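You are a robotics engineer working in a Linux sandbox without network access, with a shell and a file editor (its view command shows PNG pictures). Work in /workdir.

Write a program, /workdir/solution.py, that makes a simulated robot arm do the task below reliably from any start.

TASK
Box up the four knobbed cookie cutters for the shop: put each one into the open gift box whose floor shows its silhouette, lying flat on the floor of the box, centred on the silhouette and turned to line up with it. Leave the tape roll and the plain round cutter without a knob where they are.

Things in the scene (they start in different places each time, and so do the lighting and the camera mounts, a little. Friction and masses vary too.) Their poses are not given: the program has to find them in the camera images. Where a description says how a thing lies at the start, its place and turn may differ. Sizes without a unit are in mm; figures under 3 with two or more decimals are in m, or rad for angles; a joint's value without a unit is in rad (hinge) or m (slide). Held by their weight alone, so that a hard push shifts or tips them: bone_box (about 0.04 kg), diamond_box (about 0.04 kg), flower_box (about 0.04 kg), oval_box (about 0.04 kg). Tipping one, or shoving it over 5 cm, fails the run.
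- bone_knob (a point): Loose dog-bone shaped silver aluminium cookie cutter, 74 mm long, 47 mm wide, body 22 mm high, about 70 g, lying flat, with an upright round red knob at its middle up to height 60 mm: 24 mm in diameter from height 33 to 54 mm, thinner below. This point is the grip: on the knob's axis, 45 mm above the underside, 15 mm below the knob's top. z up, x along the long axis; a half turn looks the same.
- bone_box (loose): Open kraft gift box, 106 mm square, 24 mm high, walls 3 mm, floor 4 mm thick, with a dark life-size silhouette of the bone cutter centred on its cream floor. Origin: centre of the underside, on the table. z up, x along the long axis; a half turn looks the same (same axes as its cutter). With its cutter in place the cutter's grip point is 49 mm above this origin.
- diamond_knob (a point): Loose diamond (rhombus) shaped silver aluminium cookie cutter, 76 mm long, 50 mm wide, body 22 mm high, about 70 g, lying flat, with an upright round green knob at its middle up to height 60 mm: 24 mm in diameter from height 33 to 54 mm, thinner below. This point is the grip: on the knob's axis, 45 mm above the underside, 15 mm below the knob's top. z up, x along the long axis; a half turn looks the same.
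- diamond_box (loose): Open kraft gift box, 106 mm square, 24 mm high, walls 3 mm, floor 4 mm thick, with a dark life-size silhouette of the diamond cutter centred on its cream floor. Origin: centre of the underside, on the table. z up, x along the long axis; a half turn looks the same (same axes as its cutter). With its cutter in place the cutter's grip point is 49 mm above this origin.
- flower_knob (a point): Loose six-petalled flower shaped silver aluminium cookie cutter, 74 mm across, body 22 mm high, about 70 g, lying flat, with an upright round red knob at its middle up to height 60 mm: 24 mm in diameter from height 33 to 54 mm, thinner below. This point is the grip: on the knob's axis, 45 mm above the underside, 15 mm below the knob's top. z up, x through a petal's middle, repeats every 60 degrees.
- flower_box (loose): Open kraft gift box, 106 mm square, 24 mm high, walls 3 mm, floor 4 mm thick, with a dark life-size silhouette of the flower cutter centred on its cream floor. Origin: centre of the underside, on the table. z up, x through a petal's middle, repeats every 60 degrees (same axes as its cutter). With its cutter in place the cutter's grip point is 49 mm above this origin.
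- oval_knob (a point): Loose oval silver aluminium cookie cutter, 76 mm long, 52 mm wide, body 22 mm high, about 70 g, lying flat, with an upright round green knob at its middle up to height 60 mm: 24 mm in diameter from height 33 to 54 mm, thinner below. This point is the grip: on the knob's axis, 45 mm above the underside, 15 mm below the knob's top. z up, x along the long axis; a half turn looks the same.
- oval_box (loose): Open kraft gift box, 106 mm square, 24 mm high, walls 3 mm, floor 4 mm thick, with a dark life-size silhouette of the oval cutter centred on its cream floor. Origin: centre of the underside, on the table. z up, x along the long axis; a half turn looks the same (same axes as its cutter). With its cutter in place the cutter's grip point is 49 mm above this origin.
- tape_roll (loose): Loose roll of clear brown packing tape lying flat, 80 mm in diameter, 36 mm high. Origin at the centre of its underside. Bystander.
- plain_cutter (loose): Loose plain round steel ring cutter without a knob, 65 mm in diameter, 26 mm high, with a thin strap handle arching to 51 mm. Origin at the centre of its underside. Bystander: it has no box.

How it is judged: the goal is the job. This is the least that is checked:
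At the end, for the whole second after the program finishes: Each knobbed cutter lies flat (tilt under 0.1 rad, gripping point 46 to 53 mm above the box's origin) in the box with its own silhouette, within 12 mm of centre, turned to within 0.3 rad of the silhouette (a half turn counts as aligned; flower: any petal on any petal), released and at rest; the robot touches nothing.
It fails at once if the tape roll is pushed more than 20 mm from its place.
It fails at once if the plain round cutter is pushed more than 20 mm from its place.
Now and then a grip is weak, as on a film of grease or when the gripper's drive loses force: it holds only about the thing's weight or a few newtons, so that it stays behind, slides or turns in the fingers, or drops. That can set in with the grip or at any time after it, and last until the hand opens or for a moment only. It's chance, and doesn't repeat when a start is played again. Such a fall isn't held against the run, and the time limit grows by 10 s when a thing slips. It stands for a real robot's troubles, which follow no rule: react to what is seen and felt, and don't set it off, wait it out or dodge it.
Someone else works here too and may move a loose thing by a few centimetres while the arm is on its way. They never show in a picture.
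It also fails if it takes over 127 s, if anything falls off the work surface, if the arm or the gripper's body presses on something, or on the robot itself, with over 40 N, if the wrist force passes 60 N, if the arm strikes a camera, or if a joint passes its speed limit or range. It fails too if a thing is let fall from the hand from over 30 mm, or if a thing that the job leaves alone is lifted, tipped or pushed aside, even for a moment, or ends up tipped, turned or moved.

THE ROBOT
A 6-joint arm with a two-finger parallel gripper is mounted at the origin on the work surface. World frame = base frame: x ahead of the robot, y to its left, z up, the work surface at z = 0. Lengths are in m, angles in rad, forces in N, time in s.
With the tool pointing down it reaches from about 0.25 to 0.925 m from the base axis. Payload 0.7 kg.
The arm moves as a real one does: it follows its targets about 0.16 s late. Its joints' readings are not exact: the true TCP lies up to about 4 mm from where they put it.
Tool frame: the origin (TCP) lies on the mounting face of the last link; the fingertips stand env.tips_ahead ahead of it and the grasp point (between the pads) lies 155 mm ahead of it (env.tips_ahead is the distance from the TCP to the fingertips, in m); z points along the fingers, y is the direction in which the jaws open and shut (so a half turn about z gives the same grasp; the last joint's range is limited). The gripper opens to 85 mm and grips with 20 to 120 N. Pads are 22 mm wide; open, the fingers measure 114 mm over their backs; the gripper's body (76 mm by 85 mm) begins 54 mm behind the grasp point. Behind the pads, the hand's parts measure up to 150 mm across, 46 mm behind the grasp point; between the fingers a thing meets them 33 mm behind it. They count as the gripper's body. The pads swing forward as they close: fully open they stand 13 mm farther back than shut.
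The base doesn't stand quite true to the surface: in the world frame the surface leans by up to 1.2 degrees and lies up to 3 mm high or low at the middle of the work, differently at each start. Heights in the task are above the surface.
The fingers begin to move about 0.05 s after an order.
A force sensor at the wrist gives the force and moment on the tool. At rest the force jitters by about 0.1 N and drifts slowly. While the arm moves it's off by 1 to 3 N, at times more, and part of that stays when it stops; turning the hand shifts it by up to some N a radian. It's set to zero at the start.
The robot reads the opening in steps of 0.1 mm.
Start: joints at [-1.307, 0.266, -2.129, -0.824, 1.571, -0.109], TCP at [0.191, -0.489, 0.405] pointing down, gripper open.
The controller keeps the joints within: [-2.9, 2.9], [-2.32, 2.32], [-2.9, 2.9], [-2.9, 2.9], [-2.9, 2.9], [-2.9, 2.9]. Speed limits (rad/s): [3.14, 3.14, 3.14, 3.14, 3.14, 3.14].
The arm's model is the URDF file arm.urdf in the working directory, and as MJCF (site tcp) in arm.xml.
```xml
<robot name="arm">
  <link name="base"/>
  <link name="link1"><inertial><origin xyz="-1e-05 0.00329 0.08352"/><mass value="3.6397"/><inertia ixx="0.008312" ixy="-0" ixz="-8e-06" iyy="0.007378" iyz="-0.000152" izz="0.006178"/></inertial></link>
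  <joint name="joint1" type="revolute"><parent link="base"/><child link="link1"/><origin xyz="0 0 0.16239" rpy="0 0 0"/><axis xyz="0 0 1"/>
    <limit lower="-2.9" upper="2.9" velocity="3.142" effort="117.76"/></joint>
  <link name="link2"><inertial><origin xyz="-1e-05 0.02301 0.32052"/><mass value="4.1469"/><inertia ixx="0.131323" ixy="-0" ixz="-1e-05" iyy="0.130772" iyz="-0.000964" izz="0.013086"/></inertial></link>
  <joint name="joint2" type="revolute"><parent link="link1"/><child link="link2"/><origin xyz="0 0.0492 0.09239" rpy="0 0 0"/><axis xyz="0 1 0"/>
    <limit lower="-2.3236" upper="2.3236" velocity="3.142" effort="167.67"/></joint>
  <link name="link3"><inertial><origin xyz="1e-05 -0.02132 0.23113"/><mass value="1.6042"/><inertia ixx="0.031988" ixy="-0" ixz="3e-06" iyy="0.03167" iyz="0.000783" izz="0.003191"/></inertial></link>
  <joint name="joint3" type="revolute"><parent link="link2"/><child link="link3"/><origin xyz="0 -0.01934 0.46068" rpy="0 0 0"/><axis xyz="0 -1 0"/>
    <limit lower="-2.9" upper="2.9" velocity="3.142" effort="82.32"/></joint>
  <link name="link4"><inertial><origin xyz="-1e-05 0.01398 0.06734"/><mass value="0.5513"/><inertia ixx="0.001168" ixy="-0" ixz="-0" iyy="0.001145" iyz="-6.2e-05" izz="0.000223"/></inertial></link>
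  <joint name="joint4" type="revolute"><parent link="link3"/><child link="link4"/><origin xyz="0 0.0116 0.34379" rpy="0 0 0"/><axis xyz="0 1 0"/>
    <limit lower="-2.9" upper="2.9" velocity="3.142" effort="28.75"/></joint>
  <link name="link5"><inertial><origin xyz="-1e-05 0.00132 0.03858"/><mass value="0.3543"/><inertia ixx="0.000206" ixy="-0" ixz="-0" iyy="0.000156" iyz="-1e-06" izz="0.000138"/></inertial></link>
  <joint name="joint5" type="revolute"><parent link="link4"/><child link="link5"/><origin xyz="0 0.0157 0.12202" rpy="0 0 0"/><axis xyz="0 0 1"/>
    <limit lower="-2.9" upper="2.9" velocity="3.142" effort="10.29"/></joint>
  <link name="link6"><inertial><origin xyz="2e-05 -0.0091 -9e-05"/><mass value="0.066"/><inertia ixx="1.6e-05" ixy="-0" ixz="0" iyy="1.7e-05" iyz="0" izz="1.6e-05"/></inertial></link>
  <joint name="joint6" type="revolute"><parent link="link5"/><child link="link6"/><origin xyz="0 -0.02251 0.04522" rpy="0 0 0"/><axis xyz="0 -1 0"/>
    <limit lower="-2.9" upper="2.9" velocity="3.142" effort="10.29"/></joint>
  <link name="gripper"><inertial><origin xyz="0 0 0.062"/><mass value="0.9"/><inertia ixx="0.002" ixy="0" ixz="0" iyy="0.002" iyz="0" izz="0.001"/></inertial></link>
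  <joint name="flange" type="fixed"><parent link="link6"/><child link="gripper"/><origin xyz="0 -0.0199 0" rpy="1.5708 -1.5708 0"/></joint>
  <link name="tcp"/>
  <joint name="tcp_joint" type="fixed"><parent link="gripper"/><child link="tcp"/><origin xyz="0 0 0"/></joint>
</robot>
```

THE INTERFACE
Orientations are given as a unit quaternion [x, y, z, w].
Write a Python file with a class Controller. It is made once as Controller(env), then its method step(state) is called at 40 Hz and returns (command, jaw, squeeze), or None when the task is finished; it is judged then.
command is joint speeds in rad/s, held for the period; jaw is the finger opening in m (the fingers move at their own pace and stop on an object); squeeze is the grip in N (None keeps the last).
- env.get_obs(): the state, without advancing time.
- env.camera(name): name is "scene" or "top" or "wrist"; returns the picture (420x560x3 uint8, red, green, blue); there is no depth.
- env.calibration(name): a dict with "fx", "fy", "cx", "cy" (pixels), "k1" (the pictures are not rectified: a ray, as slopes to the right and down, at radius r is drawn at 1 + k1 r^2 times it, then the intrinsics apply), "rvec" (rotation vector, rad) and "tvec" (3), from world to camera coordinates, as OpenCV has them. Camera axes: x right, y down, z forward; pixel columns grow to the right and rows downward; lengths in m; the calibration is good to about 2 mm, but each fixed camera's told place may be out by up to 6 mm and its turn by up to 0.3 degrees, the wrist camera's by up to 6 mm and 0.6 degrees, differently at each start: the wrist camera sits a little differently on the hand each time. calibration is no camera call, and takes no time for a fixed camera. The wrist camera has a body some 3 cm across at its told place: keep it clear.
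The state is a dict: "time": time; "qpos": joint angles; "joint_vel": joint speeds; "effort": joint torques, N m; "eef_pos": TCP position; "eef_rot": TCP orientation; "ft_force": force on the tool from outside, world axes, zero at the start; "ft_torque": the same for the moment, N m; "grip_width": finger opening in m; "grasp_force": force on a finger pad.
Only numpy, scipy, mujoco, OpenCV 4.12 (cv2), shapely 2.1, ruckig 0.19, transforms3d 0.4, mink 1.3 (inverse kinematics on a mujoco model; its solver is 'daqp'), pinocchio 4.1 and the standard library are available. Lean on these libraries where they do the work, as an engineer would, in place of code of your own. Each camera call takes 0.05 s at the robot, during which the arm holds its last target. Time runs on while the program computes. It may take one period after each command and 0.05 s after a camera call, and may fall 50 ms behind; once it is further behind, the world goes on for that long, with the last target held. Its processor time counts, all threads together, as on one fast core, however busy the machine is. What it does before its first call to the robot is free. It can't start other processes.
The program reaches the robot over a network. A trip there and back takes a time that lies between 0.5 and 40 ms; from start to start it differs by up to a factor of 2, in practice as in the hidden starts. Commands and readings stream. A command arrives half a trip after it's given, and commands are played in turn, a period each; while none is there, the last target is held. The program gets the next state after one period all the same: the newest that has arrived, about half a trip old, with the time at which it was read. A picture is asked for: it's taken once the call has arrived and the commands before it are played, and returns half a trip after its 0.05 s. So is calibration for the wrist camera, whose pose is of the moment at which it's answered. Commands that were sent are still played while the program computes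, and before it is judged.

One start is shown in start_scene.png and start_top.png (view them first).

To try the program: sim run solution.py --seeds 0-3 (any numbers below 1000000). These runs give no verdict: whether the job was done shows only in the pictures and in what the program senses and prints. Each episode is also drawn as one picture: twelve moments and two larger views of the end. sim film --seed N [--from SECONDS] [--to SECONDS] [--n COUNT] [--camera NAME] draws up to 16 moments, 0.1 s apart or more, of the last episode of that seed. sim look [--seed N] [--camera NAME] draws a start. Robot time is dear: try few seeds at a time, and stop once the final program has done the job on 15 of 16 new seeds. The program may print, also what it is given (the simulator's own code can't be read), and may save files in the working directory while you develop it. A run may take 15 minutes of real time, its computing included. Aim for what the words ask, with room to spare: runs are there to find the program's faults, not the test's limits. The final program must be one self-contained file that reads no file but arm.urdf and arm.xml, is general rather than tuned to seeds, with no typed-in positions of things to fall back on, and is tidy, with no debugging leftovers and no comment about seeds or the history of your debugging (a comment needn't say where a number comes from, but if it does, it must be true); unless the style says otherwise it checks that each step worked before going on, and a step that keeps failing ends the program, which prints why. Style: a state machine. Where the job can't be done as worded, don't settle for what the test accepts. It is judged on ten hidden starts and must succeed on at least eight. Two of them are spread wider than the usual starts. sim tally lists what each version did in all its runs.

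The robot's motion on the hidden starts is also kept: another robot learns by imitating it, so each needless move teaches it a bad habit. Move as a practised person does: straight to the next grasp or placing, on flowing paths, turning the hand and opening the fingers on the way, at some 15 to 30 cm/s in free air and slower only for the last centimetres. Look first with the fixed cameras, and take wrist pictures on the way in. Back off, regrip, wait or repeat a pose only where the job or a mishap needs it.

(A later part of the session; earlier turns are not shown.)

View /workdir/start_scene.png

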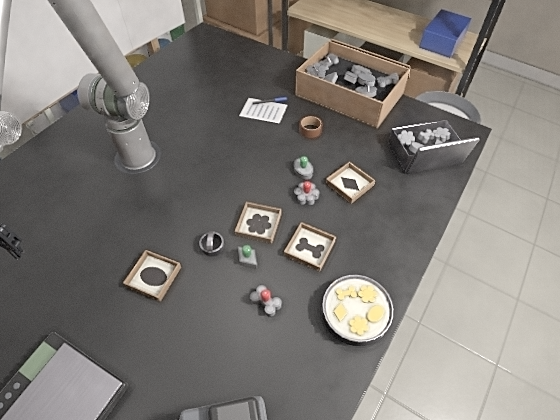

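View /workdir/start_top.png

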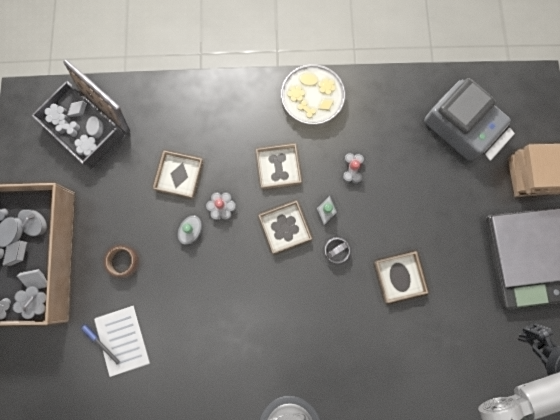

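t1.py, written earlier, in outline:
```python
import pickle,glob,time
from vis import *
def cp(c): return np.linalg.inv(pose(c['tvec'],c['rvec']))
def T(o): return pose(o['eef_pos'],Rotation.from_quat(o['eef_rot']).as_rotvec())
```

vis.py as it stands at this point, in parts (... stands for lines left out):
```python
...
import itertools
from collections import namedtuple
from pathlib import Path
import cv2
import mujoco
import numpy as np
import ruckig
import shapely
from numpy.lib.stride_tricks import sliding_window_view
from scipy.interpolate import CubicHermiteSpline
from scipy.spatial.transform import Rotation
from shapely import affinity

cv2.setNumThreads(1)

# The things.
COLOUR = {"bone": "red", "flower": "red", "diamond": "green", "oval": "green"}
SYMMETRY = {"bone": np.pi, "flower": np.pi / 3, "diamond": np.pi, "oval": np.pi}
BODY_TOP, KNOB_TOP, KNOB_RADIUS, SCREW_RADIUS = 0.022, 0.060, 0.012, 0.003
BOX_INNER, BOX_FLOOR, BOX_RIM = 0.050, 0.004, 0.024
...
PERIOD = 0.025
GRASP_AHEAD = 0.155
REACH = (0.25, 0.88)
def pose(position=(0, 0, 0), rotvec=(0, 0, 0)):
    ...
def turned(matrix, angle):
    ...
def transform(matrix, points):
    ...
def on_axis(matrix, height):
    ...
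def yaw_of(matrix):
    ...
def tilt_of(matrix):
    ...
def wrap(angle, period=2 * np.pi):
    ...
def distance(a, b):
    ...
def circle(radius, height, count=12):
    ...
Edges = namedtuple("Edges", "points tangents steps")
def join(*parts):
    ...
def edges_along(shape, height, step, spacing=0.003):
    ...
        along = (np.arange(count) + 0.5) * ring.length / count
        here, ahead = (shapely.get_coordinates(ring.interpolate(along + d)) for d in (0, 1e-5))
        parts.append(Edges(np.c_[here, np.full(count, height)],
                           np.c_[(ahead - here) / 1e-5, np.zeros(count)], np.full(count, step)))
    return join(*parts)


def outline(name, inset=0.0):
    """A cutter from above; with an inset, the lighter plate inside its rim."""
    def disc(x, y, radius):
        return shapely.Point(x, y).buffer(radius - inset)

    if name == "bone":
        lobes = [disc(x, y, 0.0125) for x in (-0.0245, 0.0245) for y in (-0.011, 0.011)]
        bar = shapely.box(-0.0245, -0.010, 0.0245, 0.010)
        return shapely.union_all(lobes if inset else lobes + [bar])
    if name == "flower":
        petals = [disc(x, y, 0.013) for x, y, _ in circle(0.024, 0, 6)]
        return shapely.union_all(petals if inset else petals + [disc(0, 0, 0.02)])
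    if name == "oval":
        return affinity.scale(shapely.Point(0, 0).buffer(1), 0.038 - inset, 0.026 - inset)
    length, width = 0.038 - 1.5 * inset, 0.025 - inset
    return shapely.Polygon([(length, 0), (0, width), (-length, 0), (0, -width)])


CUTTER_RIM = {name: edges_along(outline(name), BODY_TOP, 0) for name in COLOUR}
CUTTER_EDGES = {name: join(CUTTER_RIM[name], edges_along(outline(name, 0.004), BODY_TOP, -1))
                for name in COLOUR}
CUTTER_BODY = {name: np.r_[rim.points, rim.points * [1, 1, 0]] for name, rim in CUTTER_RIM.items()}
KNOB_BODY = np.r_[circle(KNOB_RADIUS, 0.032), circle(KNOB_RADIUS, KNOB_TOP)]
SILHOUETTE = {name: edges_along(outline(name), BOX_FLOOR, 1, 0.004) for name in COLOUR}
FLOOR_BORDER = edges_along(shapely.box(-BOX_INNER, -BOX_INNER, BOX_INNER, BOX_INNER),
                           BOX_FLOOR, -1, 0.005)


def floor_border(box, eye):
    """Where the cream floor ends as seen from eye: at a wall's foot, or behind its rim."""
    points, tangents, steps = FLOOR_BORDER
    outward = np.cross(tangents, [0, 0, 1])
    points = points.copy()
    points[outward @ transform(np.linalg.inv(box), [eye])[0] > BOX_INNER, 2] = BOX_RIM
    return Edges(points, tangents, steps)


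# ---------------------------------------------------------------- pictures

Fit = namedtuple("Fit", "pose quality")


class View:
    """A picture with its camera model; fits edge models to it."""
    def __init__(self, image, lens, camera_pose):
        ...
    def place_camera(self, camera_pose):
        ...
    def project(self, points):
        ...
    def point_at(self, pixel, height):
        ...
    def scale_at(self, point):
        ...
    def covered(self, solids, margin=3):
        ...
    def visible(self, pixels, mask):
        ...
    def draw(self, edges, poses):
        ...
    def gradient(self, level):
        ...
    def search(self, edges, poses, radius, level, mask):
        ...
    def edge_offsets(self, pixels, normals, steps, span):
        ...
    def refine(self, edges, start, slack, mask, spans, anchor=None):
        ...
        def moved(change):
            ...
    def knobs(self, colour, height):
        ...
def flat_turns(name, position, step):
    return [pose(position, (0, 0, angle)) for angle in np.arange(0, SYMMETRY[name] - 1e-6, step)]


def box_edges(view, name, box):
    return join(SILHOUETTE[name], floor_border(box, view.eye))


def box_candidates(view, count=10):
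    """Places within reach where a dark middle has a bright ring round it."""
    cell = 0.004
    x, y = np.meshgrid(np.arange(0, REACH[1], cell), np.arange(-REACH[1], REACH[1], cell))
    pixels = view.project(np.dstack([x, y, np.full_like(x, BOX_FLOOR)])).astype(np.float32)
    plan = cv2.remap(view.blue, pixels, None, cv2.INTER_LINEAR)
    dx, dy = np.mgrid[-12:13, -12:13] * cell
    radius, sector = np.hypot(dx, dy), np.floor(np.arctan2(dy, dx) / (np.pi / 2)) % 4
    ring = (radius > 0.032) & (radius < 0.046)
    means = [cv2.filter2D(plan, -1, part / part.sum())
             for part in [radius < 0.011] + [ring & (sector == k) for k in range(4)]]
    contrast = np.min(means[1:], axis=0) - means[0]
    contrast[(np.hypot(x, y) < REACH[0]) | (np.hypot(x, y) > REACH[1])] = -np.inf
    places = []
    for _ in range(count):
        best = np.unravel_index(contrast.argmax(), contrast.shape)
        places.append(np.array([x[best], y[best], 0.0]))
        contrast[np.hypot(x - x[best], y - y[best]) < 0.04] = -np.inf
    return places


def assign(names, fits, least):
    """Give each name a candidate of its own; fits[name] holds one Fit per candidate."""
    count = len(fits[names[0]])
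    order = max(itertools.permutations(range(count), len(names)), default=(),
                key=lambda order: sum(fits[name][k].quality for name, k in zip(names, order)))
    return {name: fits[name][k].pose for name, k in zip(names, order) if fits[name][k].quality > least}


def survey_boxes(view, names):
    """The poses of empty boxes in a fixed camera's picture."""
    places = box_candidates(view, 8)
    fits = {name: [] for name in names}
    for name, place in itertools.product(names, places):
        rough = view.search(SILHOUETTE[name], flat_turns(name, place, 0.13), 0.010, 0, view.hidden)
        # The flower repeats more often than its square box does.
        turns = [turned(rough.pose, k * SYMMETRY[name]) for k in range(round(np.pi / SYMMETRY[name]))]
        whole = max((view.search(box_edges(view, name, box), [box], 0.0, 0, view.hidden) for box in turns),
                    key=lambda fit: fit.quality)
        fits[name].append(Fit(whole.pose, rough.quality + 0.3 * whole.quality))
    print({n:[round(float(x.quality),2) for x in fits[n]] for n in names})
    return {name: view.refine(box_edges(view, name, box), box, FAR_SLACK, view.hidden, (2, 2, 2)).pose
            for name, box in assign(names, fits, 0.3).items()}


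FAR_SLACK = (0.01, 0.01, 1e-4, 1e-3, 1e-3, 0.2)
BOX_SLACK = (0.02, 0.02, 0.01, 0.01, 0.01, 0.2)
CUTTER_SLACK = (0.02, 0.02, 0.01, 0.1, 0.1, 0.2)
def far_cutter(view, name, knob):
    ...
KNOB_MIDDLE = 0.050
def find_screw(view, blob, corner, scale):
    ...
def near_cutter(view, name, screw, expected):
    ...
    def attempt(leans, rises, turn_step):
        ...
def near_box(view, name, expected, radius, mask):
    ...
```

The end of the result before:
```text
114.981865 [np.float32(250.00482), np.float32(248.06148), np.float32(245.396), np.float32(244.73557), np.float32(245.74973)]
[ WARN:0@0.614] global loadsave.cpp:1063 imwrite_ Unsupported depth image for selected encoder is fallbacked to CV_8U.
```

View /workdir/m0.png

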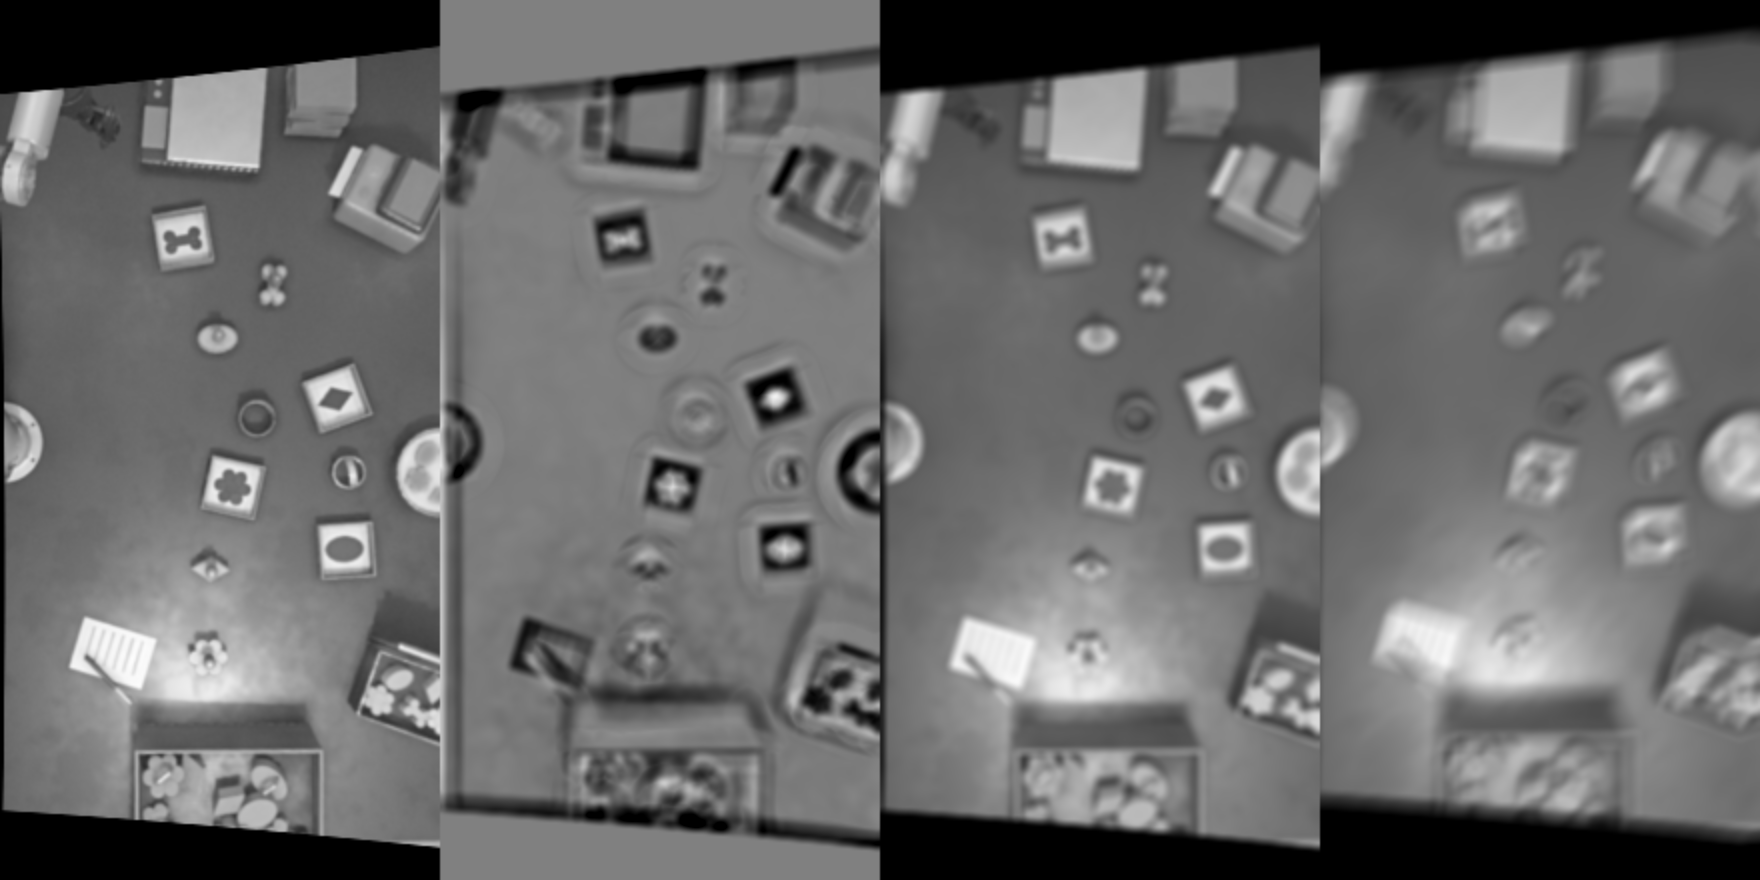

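```bash
cd /workdir; python3 - <<'E'
s=open('vis.py').read()
s=s.replace("plan = cv2.remap(view.blue, pixels, None, cv2.INTER_LINEAR)","plan = cv2.remap(view.blue, pixels, None, cv2.INTER_LINEAR, borderMode=cv2.BORDER_REPLICATE)")
s=s.replace("    print({n:[round(float(x.quality),2) for x in fits[n]] for n in names})\n","").replace("fits, 0.3).items","fits, 0.8).items")
open('vis.py','w').write(s)
E
cat > t3.py <<'E'
from t1 import *
import vis
from scipy.optimize import least_squares
# collect views
data={}
for f in sorted(glob.glob('data/w*')):
    d=pickle.load(open(f,'rb'))
    v=View(d['top'],d['cal']['top'],cp(d['cal']['top']))
    B=survey_boxes(v,list(COLOUR));C={}
    for col in('red','green'):
        K=v.knobs(col,.05);names=[n for n in COLOUR if COLOUR[n]==col]
        C.update(assign(names,{n:[far_cutter(v,n,k[0]) for k in K] for n in names},0))
    mount=np.linalg.inv(T(d['o']))@cp(d['cal']['wrist'])
    for n in COLOUR:
      for kind,E in(('cut',C[n]),('box',B[n])):
        for p in d['pics']:
            if p['tag']=='mov':continue
            v=View(p['im'],d['cal']['wrist'],T(p['o1'])@mount)
            if distance(p['o1']['eef_pos'],E[:3,3])>.03: continue
            if kind=='cut':
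                k=min(v.knobs(COLOUR[n],.05),key=lambda k:distance(k[0],E[:3,3]));s=find_screw(v,k[1],k[2],v.scale_at(k[0]))
                if s is None: continue
                F=near_cutter(v,n,s,E);m=v.covered([transform(F.pose,KNOB_BODY)])
                parts=[CUTTER_RIM[n],edges_along(outline(n,.004),BODY_TOP,-1)]
            else:
                F=Fit(E,0);e=box_edges(v,n,E);b=near_box(v,n,E,.03,v.hidden).pose
                b=pose(b[:3,3],(0,0,yaw_of(b)));fb=floor_border(b,v.eye)
                F=v.refine(fb,b,(.02,.02,.02,.003,.003,.2),v.hidden,(10,8,5,3,3,2));m=v.hidden;parts=[fb,SILHOUETTE[n]]
            r=[]
            for e in parts:
                px,nn=v.draw(e,F.pose);o,c=v.edge_offsets(px,nn,e.steps,5);ok=v.visible(px,m)&(c>3)
                r.append(np.percentile(o[ok]/v.scale_at(on_axis(F.pose,e.points[0,2]))*1e3,[15,50,85]).round(2))
            print(n,kind,p['tag'],F.pose[:3,3],F.pose[:2,2],round(F.quality,2),*r)
E
python3 t3.py
```

```text
bone cut khi [ 0.5783 -0.0383  0.0126] [0.0037 0.0008] 0.8 [0.   0.2  0.67] [-0.71 -0.44 -0.06]
bone cut klo [ 0.5782 -0.0388  0.0109] [0.0026 0.0003] 0.66 [-0.01  0.24  0.7 ] [-0.68 -0.42 -0.02]
flower cut khi [ 0.4476 -0.1433  0.0122] [-0.0011 -0.0057] 0.83 [0.   0.16 0.49] [-0.67 -0.49 -0.13]
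flower cut klo [ 0.4476 -0.1437  0.0105] [-0.0021 -0.0046] 0.78 [-0.03  0.12  0.39] [-0.68 -0.44 -0.1 ]
flower box bhi [0.6255 0.2244 0.0112] [-0.004   0.0009] 0.95 [-0.24 -0.07  0.22] [-3.24 -0.61  2.19]
Traceback (most recent call last):
  File "/workdir/t3.py", line 15, in <module>
    for kind,E in(('cut',C[n]),('box',B[n])):
                                      ~^^^
KeyError: 'diamond'
```

```bash
cd /workdir; sed -i 's/    return {name: view.refine(box_edges(view, name, box), box, FAR/    print(np.array(places)[:,:2].T,{n:[round(float(x.quality),2) for x in fits[n]] for n in names})\n&/' vis.py; python3 t3.py 2>&1 | head -3;  python3 - <<'E'
import cv2
im=cv2.imread('/workdir/pics/look_13.png');cv2.imwrite('/workdir/z.png',cv2.resize(im[170:260,390:480],None,fx=8,fy=8,interpolation=cv2.INTER_CUBIC));print(im[215,415:460])
E
```

View /workdir/z.png

```text
[[ 0.492  0.452  0.68   0.292  0.352  0.492  0.412  0.624]
 [-0.532 -0.536 -0.152 -0.54  -0.532  0.096 -0.54   0.216]] {'bone': [0.51, 0.46, 0.54, 0.6, 0.44, 1.14, 0.48, 0.65], 'flower': [0.45, 0.34, 0.56, 0.42, 0.34, 0.61, 0.33, 1.08], 'diamond': [0.75, 0.56, 0.6, 0.64, 0.58, 0.51, 0.56, 0.64], 'oval': [0.68, 0.66, 1.25, 0.55, 0.71, 0.51, 0.63, 0.63]}
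bone cut khi [ 0.5783 -0.0383  0.0126] [0.0037 0.0008] 0.8 [0.   0.2  0.67] [-0.71 -0.44 -0.06]
[[ 52  62  74]
 [ 76  89 102]
 [146 159 172]
 [199 213 224]
 [216 229 237]
 [228 240 245]
 [234 245 249]
 [232 243 246]
 [232 242 245]
 [237 247 250]
 [241 251 253]
 [219 227 229]
 [164 170 173]
 [135 140 143]
 [142 146 149]
 [146 149 152]
 [146 148 151]
 [149 151 154]
 [148 150 153]
 [149 151 154]
 [152 154 157]
 [152 153 156]
 [154 156 159]
 [156 158 161]
 [157 159 162]
 [157 160 162]
 [155 159 161]
 [155 160 163]
 [219 226 228]
 [251 255 255]
 [250 255 255]
 [248 255 255]
 [248 255 255]
 [249 255 255]
 [242 251 253]
 [215 224 227]
 [159 169 173]
 [146 156 162]
 [130 142 152]
 [ 70  84  97]
 [ 58  74  90]
 [ 98 113 131]
 [154 168 184]
 [163 174 187]
 [163 171 180]]
```

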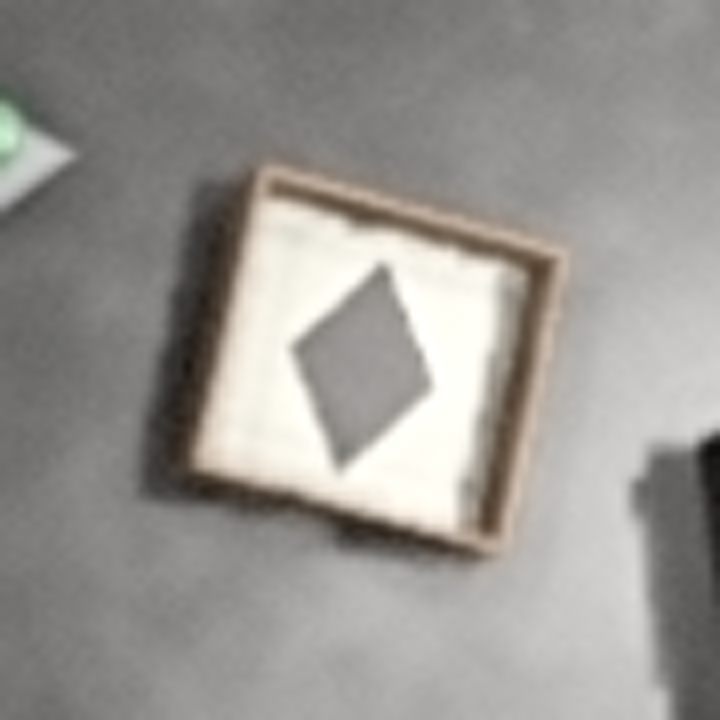

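```bash
cd /workdir; python3 - <<'E'
s=open('vis.py').read()
a=s.index('def box_candidates');b=s.index('def survey_boxes')
s=s[:a]+'''def box_candidates(view, count=7):
    """Places within reach where a dark middle has a bright, warm-coloured ring all round it."""
    cell = 0.005
    x, y = np.meshgrid(np.arange(0, REACH[1], cell), np.arange(-REACH[1], REACH[1], cell))
    pixels = view.project(np.dstack([x, y, np.full_like(x, BOX_FLOOR)])).astype(np.float32)
    plan = cv2.remap(view.image, pixels, None, cv2.INTER_LINEAR, borderMode=cv2.BORDER_REPLICATE)
    red, _, blue = cv2.split(plan.astype(np.float32))
    dx, dy = np.mgrid[-13:14, -13:14] * cell
    radius, sector = np.hypot(dx, dy), np.floor(np.arctan2(dy, dx) / (np.pi / 2)) % 4

    def ring_excess(channel, inner, outer):
        ring = (radius > inner) & (radius < outer)
        means = [cv2.filter2D(channel, -1, part / part.sum())
                 for part in [radius < 0.009] + [ring & (sector == k) for k in range(4)]]
        return np.maximum(np.min(means[1:], axis=0) - means[0], 0)

    score = ring_excess(blue, 0.032, 0.046) * ring_excess(red - blue, 0.040, 0.064)
    score[(np.hypot(x, y) < REACH[0]) | (np.hypot(x, y) > REACH[1])] = -1
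    places = []
    for _ in range(count):
        best = np.unravel_index(score.argmax(), score.shape)
        places.append(np.array([x[best], y[best], 0.0]))
        score[np.hypot(x - x[best], y - y[best]) < 0.06] = -1
    return places


def assign(fits, least):
    """Give each name a candidate of its own; fits[name] holds one Fit per candidate."""
    names = list(fits)
    table = np.array([[fit.quality for fit in fits[name]] for name in names]).reshape(len(names), -1)
    return {names[row]: fits[names[row]][col].pose
            for row, col in zip(*linear_sum_assignment(table, maximize=True)) if table[row, col] > least}


'''+s[b:]
s=s.replace("box_candidates(view, 8)","box_candidates(view)").replace("assign(names, fits","assign(fits").replace("from scipy.spatial","from scipy.optimize import linear_sum_assignment\nfrom scipy.spatial")
s='\n'.join(l for l in s.split('\n') if 'print(np.array(places)' not in l)
open('vis.py','w').write(s)
for f in('t1.py','t3.py'):
    s=open(f).read().replace("assign(names,","assign(");
    s=s.replace("F=v.refine(fb,b,(.02,.02,.02,.003,.003,.2)","F=v.refine(SILHOUETTE[n],b,(.02,.02,.02,.003,.003,.2)").replace("e.steps,5)","e.steps,7)")
    open(f,'w').write(s)
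E
python3 t3.py
```

```text
bone cut khi [ 0.5783 -0.0383  0.0126] [0.0037 0.0008] 0.8 [0.   0.2  0.67] [-0.58 -0.26  3.89]
bone cut klo [ 0.5782 -0.0388  0.0109] [0.0026 0.0003] 0.66 [-0.01  0.25  0.81] [-0.66 -0.41 -0.02]
flower cut khi [ 0.4476 -0.1433  0.0122] [-0.0011 -0.0057] 0.83 [-0.    0.16  0.47] [-0.62 -0.31  3.74]
flower cut klo [ 0.4476 -0.1437  0.0105] [-0.0021 -0.0046] 0.78 [-0.02  0.14  0.43] [-0.69 -0.44 -0.09]
flower box bhi [0.6229 0.2213 0.0081] [-0.0001  0.0003] 1.0 [-1.49  0.54  3.14] [-0.08 -0.02  0.06]
diamond cut khi [ 0.6044 -0.276   0.0159] [ 0.0016 -0.0083] 0.94 [-0.15 -0.03  1.81] [0.15 0.6  3.38]
diamond cut klo [ 0.6044 -0.2764  0.0143] [ 0.0007 -0.0066] 0.85 [-0.1  -0.03  0.19] [-0.3   0.43  3.16]
diamond box bhi [ 0.5375 -0.4146  0.0131] [-0.0002  0.    ] 1.0 [-2.17 -1.83  2.2 ] [-0.13 -0.    0.11]
oval cut khi [0.4066 0.3711 0.0062] [0.0065 0.0064] 0.85 [0.02 0.2  0.49] [-0.84 -0.41  3.55]
oval cut klo [0.4071 0.3707 0.0047] [0.0065 0.0091] 0.8 [0.03 0.23 0.45] [-0.87 -0.46 -0.34]
oval box bhi [ 0.6816 -0.1498  0.0122] [-0.0004  0.    ] 1.0 [-2.15 -1.67  2.55] [-0.11  0.04  0.15]
bone cut khi [ 0.5229 -0.3367  0.0075] [ 0.0177 -0.0056] 0.72 [-0.03  0.2   0.82] [-0.72 -0.06  4.09]
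bone box bhi [ 0.3611 -0.4034  0.0087] [-0.0004 -0.0002] 1.0 [-1.71  2.29  3.4 ] [-0.08  0.02  0.34]
flower cut khi [0.4096 0.424  0.0122] [0.0155 0.0003] 0.89 [-0.02  0.12  0.28] [-0.65 -0.4   0.01]
flower cut klo [0.4094 0.424  0.0111] [ 0.0169 -0.0011] 0.75 [-0.05  0.09  0.28] [-0.74 -0.44 -0.16]
flower box bhi [0.4589 0.0898 0.0089] [ 0.0003 -0.    ] 1.0 [-2.01 -1.49  2.61] [-0.1   0.01  0.06]
diamond cut khi [0.4148 0.2513 0.0136] [0.0232 0.0019] 0.99 [-0.16 -0.03  0.08] [0.15 3.22 3.42]
diamond cut klo [0.4148 0.2512 0.0115] [0.0194 0.0007] 0.98 [-0.16 -0.04  0.08] [-0.06  3.04  3.4 ]
diamond box bhi [ 0.665  -0.0855  0.0064] [-0.0001  0.0001] 1.0 [-2.38  2.42  3.48] [-0.06 -0.01  0.08]
oval cut khi [ 0.4293 -0.2041  0.0088] [ 0.0156 -0.0116] 0.91 [0.1  0.36 0.49] [-0.65 -0.36  3.8 ]
oval cut klo [ 0.4288 -0.2041  0.0071] [ 0.0209 -0.0111] 0.83 [-0.01  0.37  0.51] [-0.85 -0.39 -0.26]
oval box bhi [0.6821 0.2144 0.0067] [-0.0002  0.0001] 1.0 [-2.04  0.64  2.74] [-0.08  0.    0.1 ]
```

```bash
cd /workdir; cat > t4.py <<'E'
from t1 import *
from scipy.optimize import least_squares
for f in sorted(glob.glob('data/w*')):
    d=pickle.load(open(f,'rb'))
    v=View(d['top'],d['cal']['top'],cp(d['cal']['top']))
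    B=survey_boxes(v,list(COLOUR));C={}
    for col in('red','green'):
        K=v.knobs(col,.05);names=[n for n in COLOUR if COLOUR[n]==col]
        C.update(assign({n:[far_cutter(v,n,k[0]) for k in K] for n in names},0))
    mount=np.linalg.inv(T(d['o']))@cp(d['cal']['wrist']);obs=[];j=-1
    for n in COLOUR:
      for kind,E in(('cut',C[n]),('box',B[n])):
        j+=1
        for p in d['pics']:
            v=View(p['im'],d['cal']['wrist'],T(p['o1'])@mount);u=v.project(E[:3,3])
            if not(60<u[0]<500 and 60<u[1]<260): continue
            if kind=='cut':
                K=v.knobs(COLOUR[n],.05)
                if not K: continue
                k=min(K,key=lambda k:distance(k[0],E[:3,3]));s=find_screw(v,k[1],k[2],v.scale_at(k[0]))
                if s is None: continue
                F=near_cutter(v,n,s,E);h=BODY_TOP
            else:
                b=near_box(v,n,E,.03,v.hidden).pose;b=pose(b[:3,3],(0,0,yaw_of(b)));h=BOX_FLOOR
                F=v.refine(SILHOUETTE[n],b,(.02,.02,.02,.01,.01,.2),v.hidden,(10,8,5,3,3,2))
            if F.quality>.65: obs.append((j,transform(v.from_world,[on_axis(F.pose,h)])[0],p,on_axis(F.pose,h)))
    def hand(p,back):
        a,b=p['o0'],p['o1'];u=1-back/(b['time']-a['time'])
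        r0,r1=Rotation.from_quat(a['eef_rot']),Rotation.from_quat(b['eef_rot'])
        return pose(a['eef_pos']+u*(b['eef_pos']-a['eef_pos']),(r0*Rotation.from_rotvec(u*(r0.inv()*r1).as_rotvec())).as_rotvec())
    def res(x):
        W=np.array([transform(hand(p,x[2])@pose(x[3:6]*[1,1,0])@mount@pose((0,0,0),x[6:9]),[c*x[0]*[1,1,x[1]]])[0] for j,c,p,_ in obs]);J=np.array([o[0] for o in obs])
        M={j:W[J==j].mean(0) for j in set(J)};res.M=M
        return np.r_[(W-[M[j] for j in J]).ravel()*1e3,x[3:6]*100,x[6:9]*50]
    r=least_squares(res,[1,1,.05,0,0,0,0,0,0]);print(len(obs),r.x,r.fun[:-6].reshape(-1,3).std(0));res(r.x);print(np.array(list(res.M.values())))
    for o,e in zip(obs,r.fun[:-6].reshape(-1,3)):
        p=o[2];vel=(p['o1']['eef_pos']-p['o0']['eef_pos'])/(p['o1']['time']-p['o0']['time'])
        if p['tag']=='mov':print(o[0],round(p['o1']['time']-p['o0']['time'],3),round(e@vel/(vel@vel),1),end=' | ')
    print()
E
python3 t4.py
```

```text
29 [ 1.031   1.0023  0.0556 -0.002  -0.0006 -0.      0.0049  0.0102 -0.0071] [0.454  0.6658 0.2972]
[[ 0.5749 -0.0403  0.0265]
 [ 0.4442 -0.1445  0.0264]
 [ 0.6212  0.2176  0.0039]
 [ 0.6006 -0.2771  0.0301]
 [ 0.5332 -0.4155  0.0091]
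 [ 0.4057  0.3675  0.0201]
 [ 0.6786 -0.1514  0.0084]]
0 0.067 3.8 | 0 0.058 -6.3 | 0 0.067 2.6 | 0 0.067 2.6 | 2 0.067 2.3 | 3 0.067 5.1 | 3 0.058 -5.9 | 4 0.058 -6.6 | 4 0.067 1.7 | 4 0.067 4.9 | 4 0.058 -1.6 | 5 0.058 -3.6 | 6 0.067 2.5 | 6 0.067 0.8 | 7 0.067 7.9 | 7 0.058 -3.7 | 7 0.058 -4.0 | 7 0.067 1.7 | 
26 [ 1.0242  0.991   0.0512  0.0014 -0.0013 -0.      0.0001 -0.0022 -0.0084] [0.2777 0.3967 0.3588]
[[ 0.5236 -0.3369  0.0257]
 [ 0.3624 -0.4026  0.0089]
 [ 0.409   0.4252  0.0307]
 [ 0.4588  0.0913  0.0091]
 [ 0.4147  0.2529  0.0319]
 [ 0.6652 -0.0838  0.0066]
 [ 0.4303 -0.2034  0.0268]
 [ 0.6818  0.216   0.0068]]
0 0.075 -3.6 | 0 0.067 0.7 | 1 0.067 1.8 | 1 0.067 -1.0 | 1 0.067 -1.1 | 2 0.067 -5.0 | 2 0.075 4.6 | 3 0.067 -0.4 | 4 0.067 2.9 | 5 0.075 5.2 | 5 0.067 -1.3 | 6 0.067 0.3 | 7 0.075 0.4 | 7 0.067 -0.1 |
```

```bash
cd /workdir; python3 - <<'E'
s=open('vis.py').read()
a=s.index('def outline');b=s.index('CUTTER_BODY')
s=s[:a]+'''def outline(name, margin):
    """A cutter's shape from above, grown by a margin; a negative one gives its lighter plate."""
    def disc(x, y, radius):
        return shapely.Point(x, y).buffer(radius + margin)

    if name == "bone":
        lobes = [disc(x, y, 0.0125) for x in (-0.025, 0.025) for y in (-0.0112, 0.0112)]
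        bar = shapely.box(-0.025, -0.0105, 0.025, 0.0105)
        return shapely.union_all(lobes + [bar] if margin > 0 else lobes)
    if name == "flower":
        petals = [disc(x, y, 0.013) for x, y, _ in circle(0.0245, 0, 6)]
        return shapely.union_all(petals + [disc(0, 0, 0.02)] if margin > 0 else petals)
    if name == "oval":
        return affinity.scale(shapely.Point(0, 0).buffer(1), 0.0385 + margin, 0.0265 + margin)
    length, width = 0.0385 + 1.5 * margin, 0.0253 + margin
    return shapely.Polygon([(length, 0), (0, width), (-length, 0), (0, -width)])


RIM_MARGIN, PLATE_MARGIN = 0.0007, -0.004
CUTTER_RIM = {name: edges_along(outline(name, RIM_MARGIN), BODY_TOP, 0) for name in COLOUR}
CUTTER_EDGES = {name: join(rim, edges_along(outline(name, PLATE_MARGIN), BODY_TOP, -1))
                for name, rim in CUTTER_RIM.items()}
'''+s[b:]
s=s.replace("edges_along(outline(name), BOX_FLOOR","edges_along(outline(name, RIM_MARGIN), BOX_FLOOR")
open('vis.py','w').write(s)
s=open('t3.py').read().replace("outline(n,.004)","outline(n,-.004)").replace("e.steps,7)","e.steps,4)");open('t3.py','w').write(s)
E
python3 t3.py; python3 t4.py
cat > t5.py <<'E'
from t1 import *
w=pickle.load(open('data/p0_1080.pkl','rb'))
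mount=np.linalg.inv(T(w['obs']))@cp(w['wrist'][1]);v=View(w['wrist'][0],w['wrist'][1],mount);print(mount)
def bp(u,ax,val):
    px=np.array([90+(u[0]-1)/3 if u[0]<360 else 430+(u[0]-361)/3,270+(u[1]-1)/3]);r=v.point_at(px,1)-v.eye
    return (v.eye+r*(val-v.eye[ax])/r[ax])*1e3
for x in(.011,.008):
  for u in[(208,73),(95,290),(260,76),(165,292),(278,77),(180,292),(540,72),(728,280),(495,75),(668,288),(468,73)]: print(u,bp(u,0,x))
for u in [(281,85),(291,205),(286,250),(243,400)]:print(u,bp(u,1,-.0427-.003))
for u in [(458,85),(443,205),(450,255),(565,450)]:print(u,bp(u,1,.0427-.003))
E
python3 t5.py
```

```text
bone cut khi [ 0.5762 -0.0386  0.006 ] [-0.0042 -0.    ] 0.91 [-0.14  0.11  0.36] [-0.4  -0.1   0.19]
bone cut klo [ 0.5763 -0.0391  0.0056] [-0.0086 -0.0004] 0.87 [-0.2   0.09  0.42] [-0.36 -0.09  0.2 ]
flower cut khi [ 0.4456 -0.1432  0.0054] [-0.0106 -0.005 ] 0.94 [-0.07  0.05  0.24] [-0.29 -0.09  0.01]
flower cut klo [ 0.4456 -0.1435  0.0049] [-0.0136 -0.0036] 0.96 [-0.07  0.05  0.26] [-0.35 -0.07  0.03]
flower box bhi [ 0.6205  0.2199 -0.0004] [-0.0001  0.0002] 1.0 [-0.51  0.    1.04] [-0.21 -0.02  0.1 ]
diamond cut khi [ 0.6023 -0.2754  0.0078] [-0.0153 -0.0065] 0.72 [-0.2  -0.11  0.1 ] [0.1  0.7  1.01]
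diamond cut klo [ 0.6024 -0.2759  0.0077] [-0.0191 -0.0031] 0.7 [-0.26 -0.09  0.02] [0.08 0.65 0.98]
diamond box bhi [ 0.5348 -0.4133  0.0034] [-0.0002  0.    ] 1.0 [-1.48 -0.15 -0.06] [-0.12 -0.01  0.12]
oval cut khi [ 0.4054  0.3693 -0.001 ] [-0.0025  0.0017] 1.0 [-0.02  0.07  0.2 ] [-0.33 -0.15 -0.02]
oval cut klo [ 0.4058  0.3689 -0.0013] [-0.0031  0.0025] 1.0 [-0.04  0.07  0.2 ] [-0.29 -0.16 -0.  ]
oval box bhi [ 0.6787 -0.1499  0.0029] [ 0.0002 -0.    ] 1.0 [-0.31  0.01  0.6 ] [-0.06 -0.    0.05]
bone cut khi [ 0.5202 -0.3369  0.0007] [ 0.0101 -0.0079] 0.87 [-0.15  0.11  0.68] [-0.45 -0.1   0.14]
bone box bhi [ 0.3583 -0.4017  0.0006] [ 0.0001 -0.0001] 0.99 [-1.24 -0.23  0.9 ] [-0.41 -0.04  0.2 ]
flower cut khi [0.4083 0.4222 0.0055] [ 0.0109 -0.0082] 0.97 [-0.07  0.01  0.13] [-0.18 -0.09  0.02]
flower cut klo [0.4081 0.4222 0.0056] [ 0.0108 -0.0116] 0.91 [-0.08  0.03  0.17] [-0.24 -0.13 -0.01]
flower box bhi [0.4563 0.0888 0.0005] [0.0002 0.    ] 1.0 [-0.51 -0.08  1.07] [-0.2  -0.01  0.09]
diamond cut khi [0.4132 0.2498 0.0059] [ 0.0103 -0.01  ] 0.88 [-0.25 -0.1  -0.02] [0.12 0.48 0.74]
diamond cut klo [0.4131 0.2498 0.0052] [ 0.005 -0.013] 0.83 [-0.18 -0.08 -0.02] [0.12 0.47 0.8 ]
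diamond box bhi [ 0.6617 -0.0857 -0.0035] [-0.0001  0.0001] 1.0 [-0.63 -0.25  1.31] [-0.07 -0.01  0.07]
oval cut khi [ 0.4269 -0.2038  0.0018] [ 0.008  -0.0101] 0.99 [-0.01  0.07  0.22] [-0.3  -0.14 -0.03]
oval cut klo [ 0.4266 -0.2038  0.0014] [ 0.0086 -0.0091] 0.99 [-0.02  0.07  0.22] [-0.29 -0.13 -0.04]
oval box bhi [ 0.6793  0.213  -0.0028] [ 0.0003 -0.0002] 1.0 [-0.52 -0.22  1.38] [-0.11 -0.02  0.1 ]
29 [ 0.9998  1.0123  0.0552 -0.0023 -0.0028 -0.      0.0055  0.0167 -0.0074] [0.4695 0.8276 0.3624]
[[ 0.5743 -0.0396  0.0252]
 [ 0.4436 -0.1437  0.0246]
 [ 0.6201  0.2175  0.0008]
 [ 0.6    -0.2763  0.0275]
 [ 0.5321 -0.4145  0.0047]
 [ 0.4048  0.3672  0.0179]
 [ 0.6775 -0.1505  0.0041]]
0 0.067 2.2 | 0 0.058 -6.1 | 0 0.067 2.8 | 0 0.067 3.7 | 2 0.067 2.3 | 3 0.067 5.5 | 3 0.058 -6.5 | 4 0.058 -9.2 | 4 0.067 3.4 | 4 0.067 4.3 | 4 0.058 -1.7 | 5 0.058 -4.1 | 6 0.067 1.6 | 6 0.067 1.3 | 7 0.067 10.4 | 7 0.058 -2.6 | 7 0.058 -3.2 | 7 0.067 0.8 | 
26 [ 0.9908  0.9953  0.0511  0.0011 -0.0027 -0.     -0.0003 -0.0011 -0.0095] [0.2949 0.4645 0.435 ]
[[ 0.5238 -0.3356  0.0258]
 [ 0.3627 -0.4013  0.0077]
 [ 0.4079  0.4256  0.0305]
 [ 0.4579  0.0921  0.0079]
 [ 0.4137  0.2537  0.0312]
 [ 0.6642 -0.0828  0.004 ]
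 [ 0.4303 -0.2022  0.0267]
 [ 0.6807  0.2166  0.0047]]
0 0.075 -4.1 | 0 0.067 1.1 | 1 0.067 1.5 | 1 0.067 -0.6 | 1 0.067 -1.7 | 2 0.067 -5.6 | 2 0.075 4.9 | 3 0.067 -0.5 | 4 0.067 4.3 | 5 0.075 5.5 | 5 0.067 -2.1 | 6 0.067 1.4 | 7 0.075 0.6 | 7 0.067 -0.8 | 
[[-0.0001 -0.9551 -0.2964  0.0754]
 [ 1.      0.0001 -0.0006 -0.0172]
 [ 0.0006 -0.2964  0.9551  0.0296]
 [ 0.      0.      0.      1.    ]]
(208, 73) [ 11.     -52.3621 149.3142]
(95, 290) [ 11.     -52.3494 116.4806]
(260, 76) [ 11.     -47.2749 148.7284]
(165, 292) [ 11.     -47.1756 116.2567]
(278, 77) [ 11.     -45.5256 148.5343]
(180, 292) [ 11.     -46.0833 116.2582]
(540, 72) [ 11.      42.3194 149.537 ]
(728, 280) [ 11.      42.6503 117.6657]
(495, 75) [ 11.      37.7862 148.9466]
(668, 288) [ 11.      37.74   116.7322]
(468, 73) [ 11.      35.3659 149.3419]
(208, 73) [  8.     -54.0012 154.8935]
(95, 290) [  8.     -53.9879 120.5292]
(260, 76) [  8.     -48.6769 154.2804]
(165, 292) [  8.     -48.5729 120.295 ]
(278, 77) [  8.     -46.8461 154.0772]
(180, 292) [  8.     -47.4297 120.2965]
(540, 72) [  8.      45.0941 155.1267]
(728, 280) [  8.      45.4404 121.7696]
(495, 75) [  8.      40.3495 154.5088]
(668, 288) [  8.      40.3013 120.7926]
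(468, 73) [  8.      37.8164 154.9225]
(281, 85) [  9.2107 -45.7    150.2514]
(291, 205) [ -4.5345 -45.7    150.9182]
(286, 250) [ -7.3726 -45.7    147.5194]
(243, 400) [ -8.9424 -45.7    128.5079]
(458, 85) [  3.2023  39.7    161.2319]
(443, 205) [-11.24    39.7    161.1211]
(450, 255) [-15.195   39.7    157.8038]
(565, 450) [-15.4603  39.7    129.9436]
```

```bash
cd /workdir; python3 - <<'E'
s=open('vis.py').read()
s=s.replace("0.0385 + 1.5 * margin, 0.0253 + margin","0.0386 + 1.3 * margin, 0.0252 + 0.85 * margin")
s=s.replace('''# ---------------------------------------------------------------- pictures''','''def pad_edges(opening):
    """The edges of the fully open finger pads that the wrist camera sees, in the tool frame."""
    side, tip, root, rubber, back = 0.010, 0.158, 0.126, 0.0018, 0.0068
    lines = [((side, depth, root), (side, depth, tip - 0.001)) for depth in (rubber, back)]
    lines += [((side, 0.001, tip), (side, back, tip)),
              ((0.007, 0, tip + 0.0005), (-0.006, 0, tip + 0.0005)),
              ((-side, 0, tip - 0.005), (-side, 0, root + 0.008))]
    parts = []
    for line, hand in itertools.product(lines, (-1, 1)):
        start, end = (np.array(line) + [0, opening / 2, 0]) * [1, hand, 1]
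        along = (end - start) / np.linalg.norm(end - start)
        parts.append(Edges(np.linspace(start, end, 12), np.tile(along, (12, 1)), np.zeros(12, int)))
    return join(*parts)


# ---------------------------------------------------------------- pictures''')
s+='''

def pad_shift(view, opening):
    """Where the open pads appear against where they belong, in a view posed in the tool frame."""
    middle = pose((0, 0, GRASP_AHEAD))
    edges = pad_edges(opening)
    edges = edges._replace(points=edges.points - middle[:3, 3])
    rough = view.search(edges, [pose((0, 0, GRASP_AHEAD + depth)) for depth in np.arange(-0.009, 0.0091, 0.0015)],
                        0.009, 1, view.hidden)
    fit = view.refine(edges, rough.pose, (0.01, 0.01, 0.01, 1e-3, 1e-3, 0.01), view.hidden, (3, 2, 2))
    return Fit(fit.pose @ np.linalg.inv(middle), fit.quality)
'''
open('vis.py','w').write(s)
E
cat > t5.py <<'E'
from t1 import *
import subprocess,os
W=[pickle.load(open(f,'rb')) for f in sorted(glob.glob('data/p*'))];w=W[0]
mount=np.linalg.inv(T(w['obs']))@cp(w['wrist'][1])
out=[];S=[]
for s in range(0,24):
    f=f'data/lw{s}.png'
    if not os.path.exists(f): os.rename(subprocess.check_output(f'sim look --seed {s} --camera wrist',shell=True).decode().split()[-1],f)
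    im=cv2.imread(f)[...,::-1];v=View(im,w['wrist'][1],mount);t=time.process_time();F=pad_shift(v,.0854)
    p=transform(F.pose,[[0,0,.155]])[0]-[0,0,.155];S.append(p)
    print(s,p*1e3,round(yaw_of(F.pose),3),round(F.quality,2),round(time.process_time()-t,3))
    i=cv2.resize(im[...,::-1],None,fx=2,fy=2);ov(v,pad_edges(.0854),F.pose,i,2);out.append(np.hstack([i[540:,240:440],i[540:,880:]]))
print(np.mean(S,0),np.std(S,0))
cv2.imwrite('m0.png',np.vstack([np.hstack(out[k:k+4]) for k in range(0,16,4)]))
E
python3 t5.py
```

View /workdir/m0.png

```text
0 [-3.8317  1.1228 -1.8381] -0.008 0.78 0.017
1 [-2.921  -4.7516 -1.2001] -0.003 0.68 0.015
2 [-5.7311 -0.0628  1.1395] 0.007 0.75 0.013
3 [-0.1143 -0.4618 -3.0081] -0.004 0.66 0.015
4 [ 1.2758 -0.2999  2.7231] -0.004 0.56 0.015
5 [4.118  0.6963 1.7376] -0.001 0.58 0.013
6 [-0.3428  1.2668 -5.3183] -0.002 0.62 0.013
7 [-0.4158 -2.2332 -2.1294] -0.004 0.71 0.02
8 [-2.0973 -2.7591 -1.7101] 0.007 0.78 0.015
9 [-0.2938  1.758  -2.4474] -0.0 0.61 0.013
10 [-4.3663 -4.5046  2.7489] -0.005 0.72 0.013
11 [-5.2256  0.9383  0.9772] 0.007 0.71 0.024
12 [ 1.234  -1.2377 -3.224 ] -0.0 0.73 0.017
13 [-0.495   2.2771 -2.9959] -0.001 0.75 0.021
14 [-3.484   0.6485 -0.6342] -0.003 0.67 0.02
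15 [ 1.0514 -6.2062 -5.1951] 0.002 0.47 0.016
16 [-4.1447 -1.6876 -3.4424] 0.008 0.66 0.016
17 [ 3.7739 -1.5576 -5.7675] 0.007 0.59 0.024
18 [-4.0967  0.1599 -4.6871] 0.005 0.65 0.024
19 [-2.0378 -3.8508 -0.5631] 0.008 0.71 0.014
20 [-0.2125 -0.4606 -2.5733] -0.003 0.75 0.017
21 [ 1.806  -0.5198 -2.2661] -0.003 0.75 0.015
22 [-2.5471  0.1728  1.1258] -0.004 0.75 0.02
23 [-2.2588 -0.2536 -4.6992] 0.002 0.67 0.015
[-0.0013 -0.0009 -0.0018] [0.0026 0.0021 0.0025]
```

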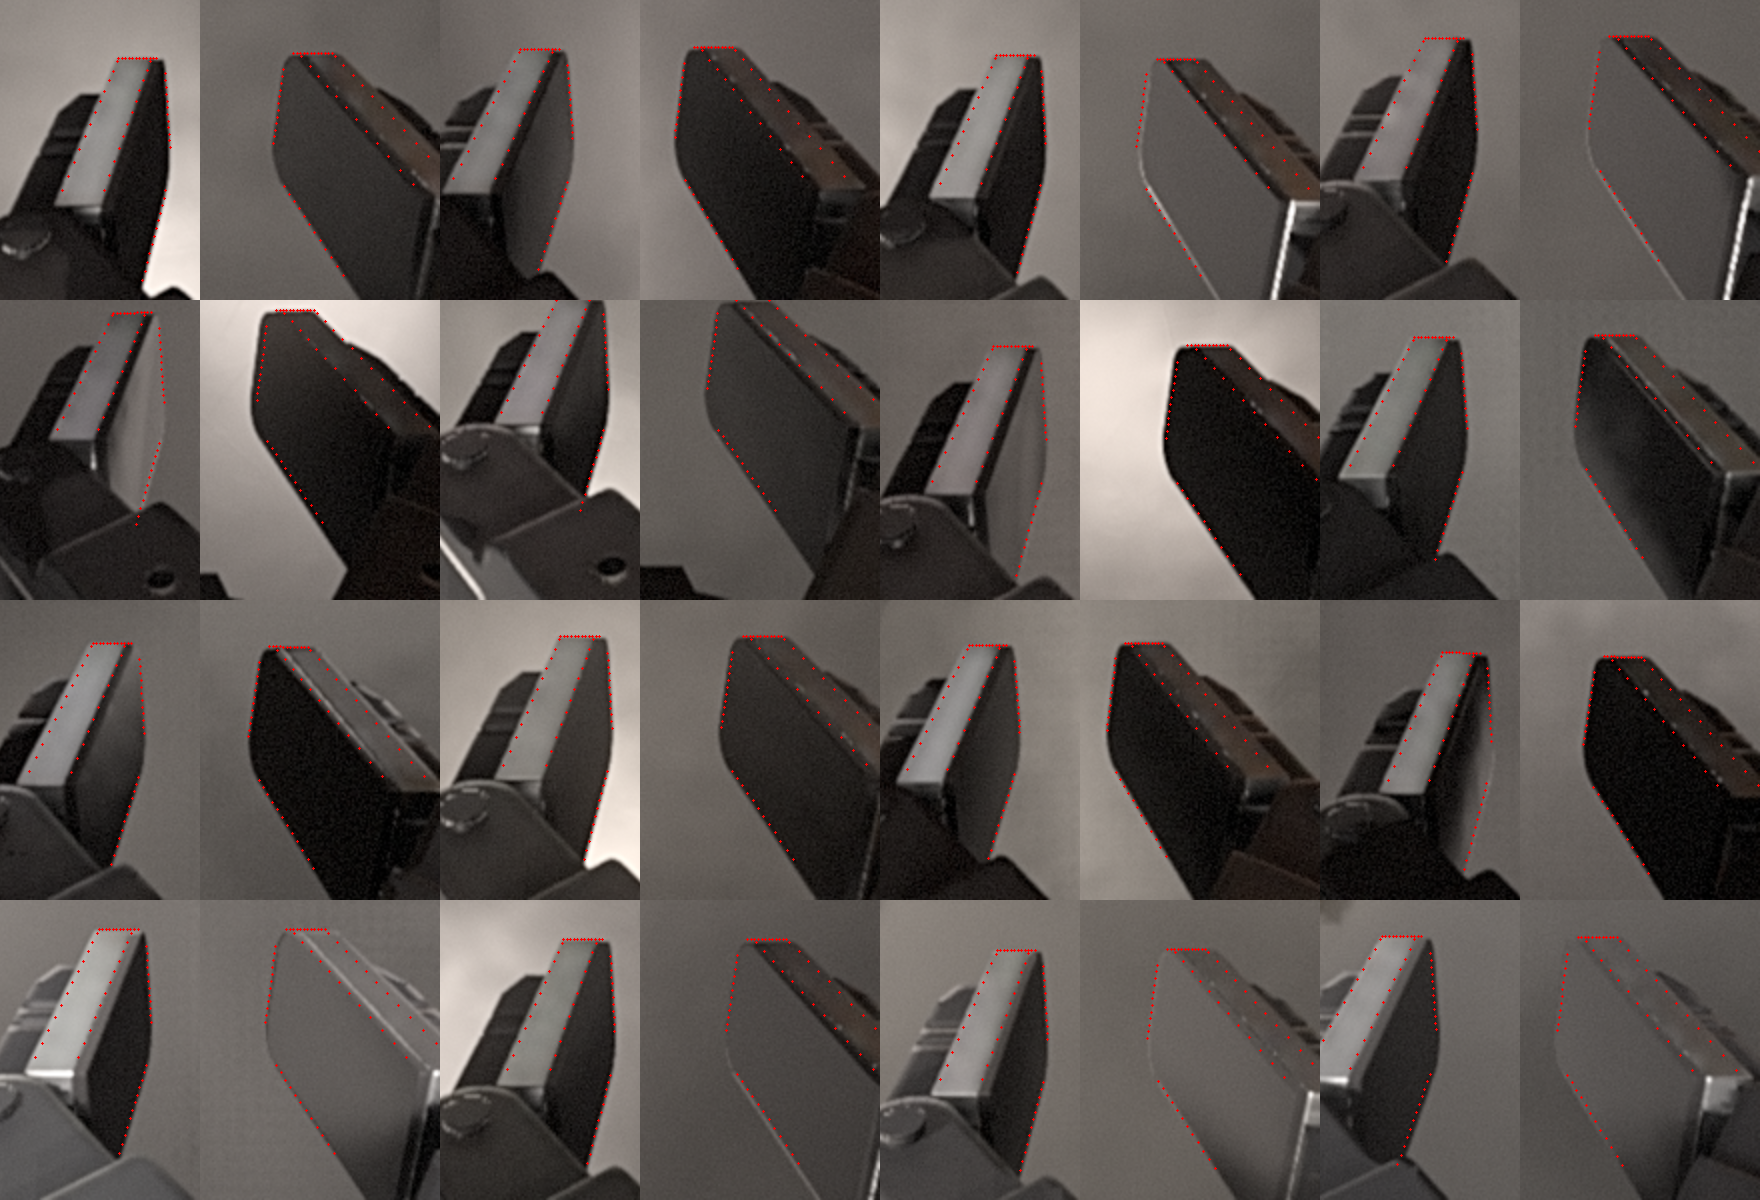

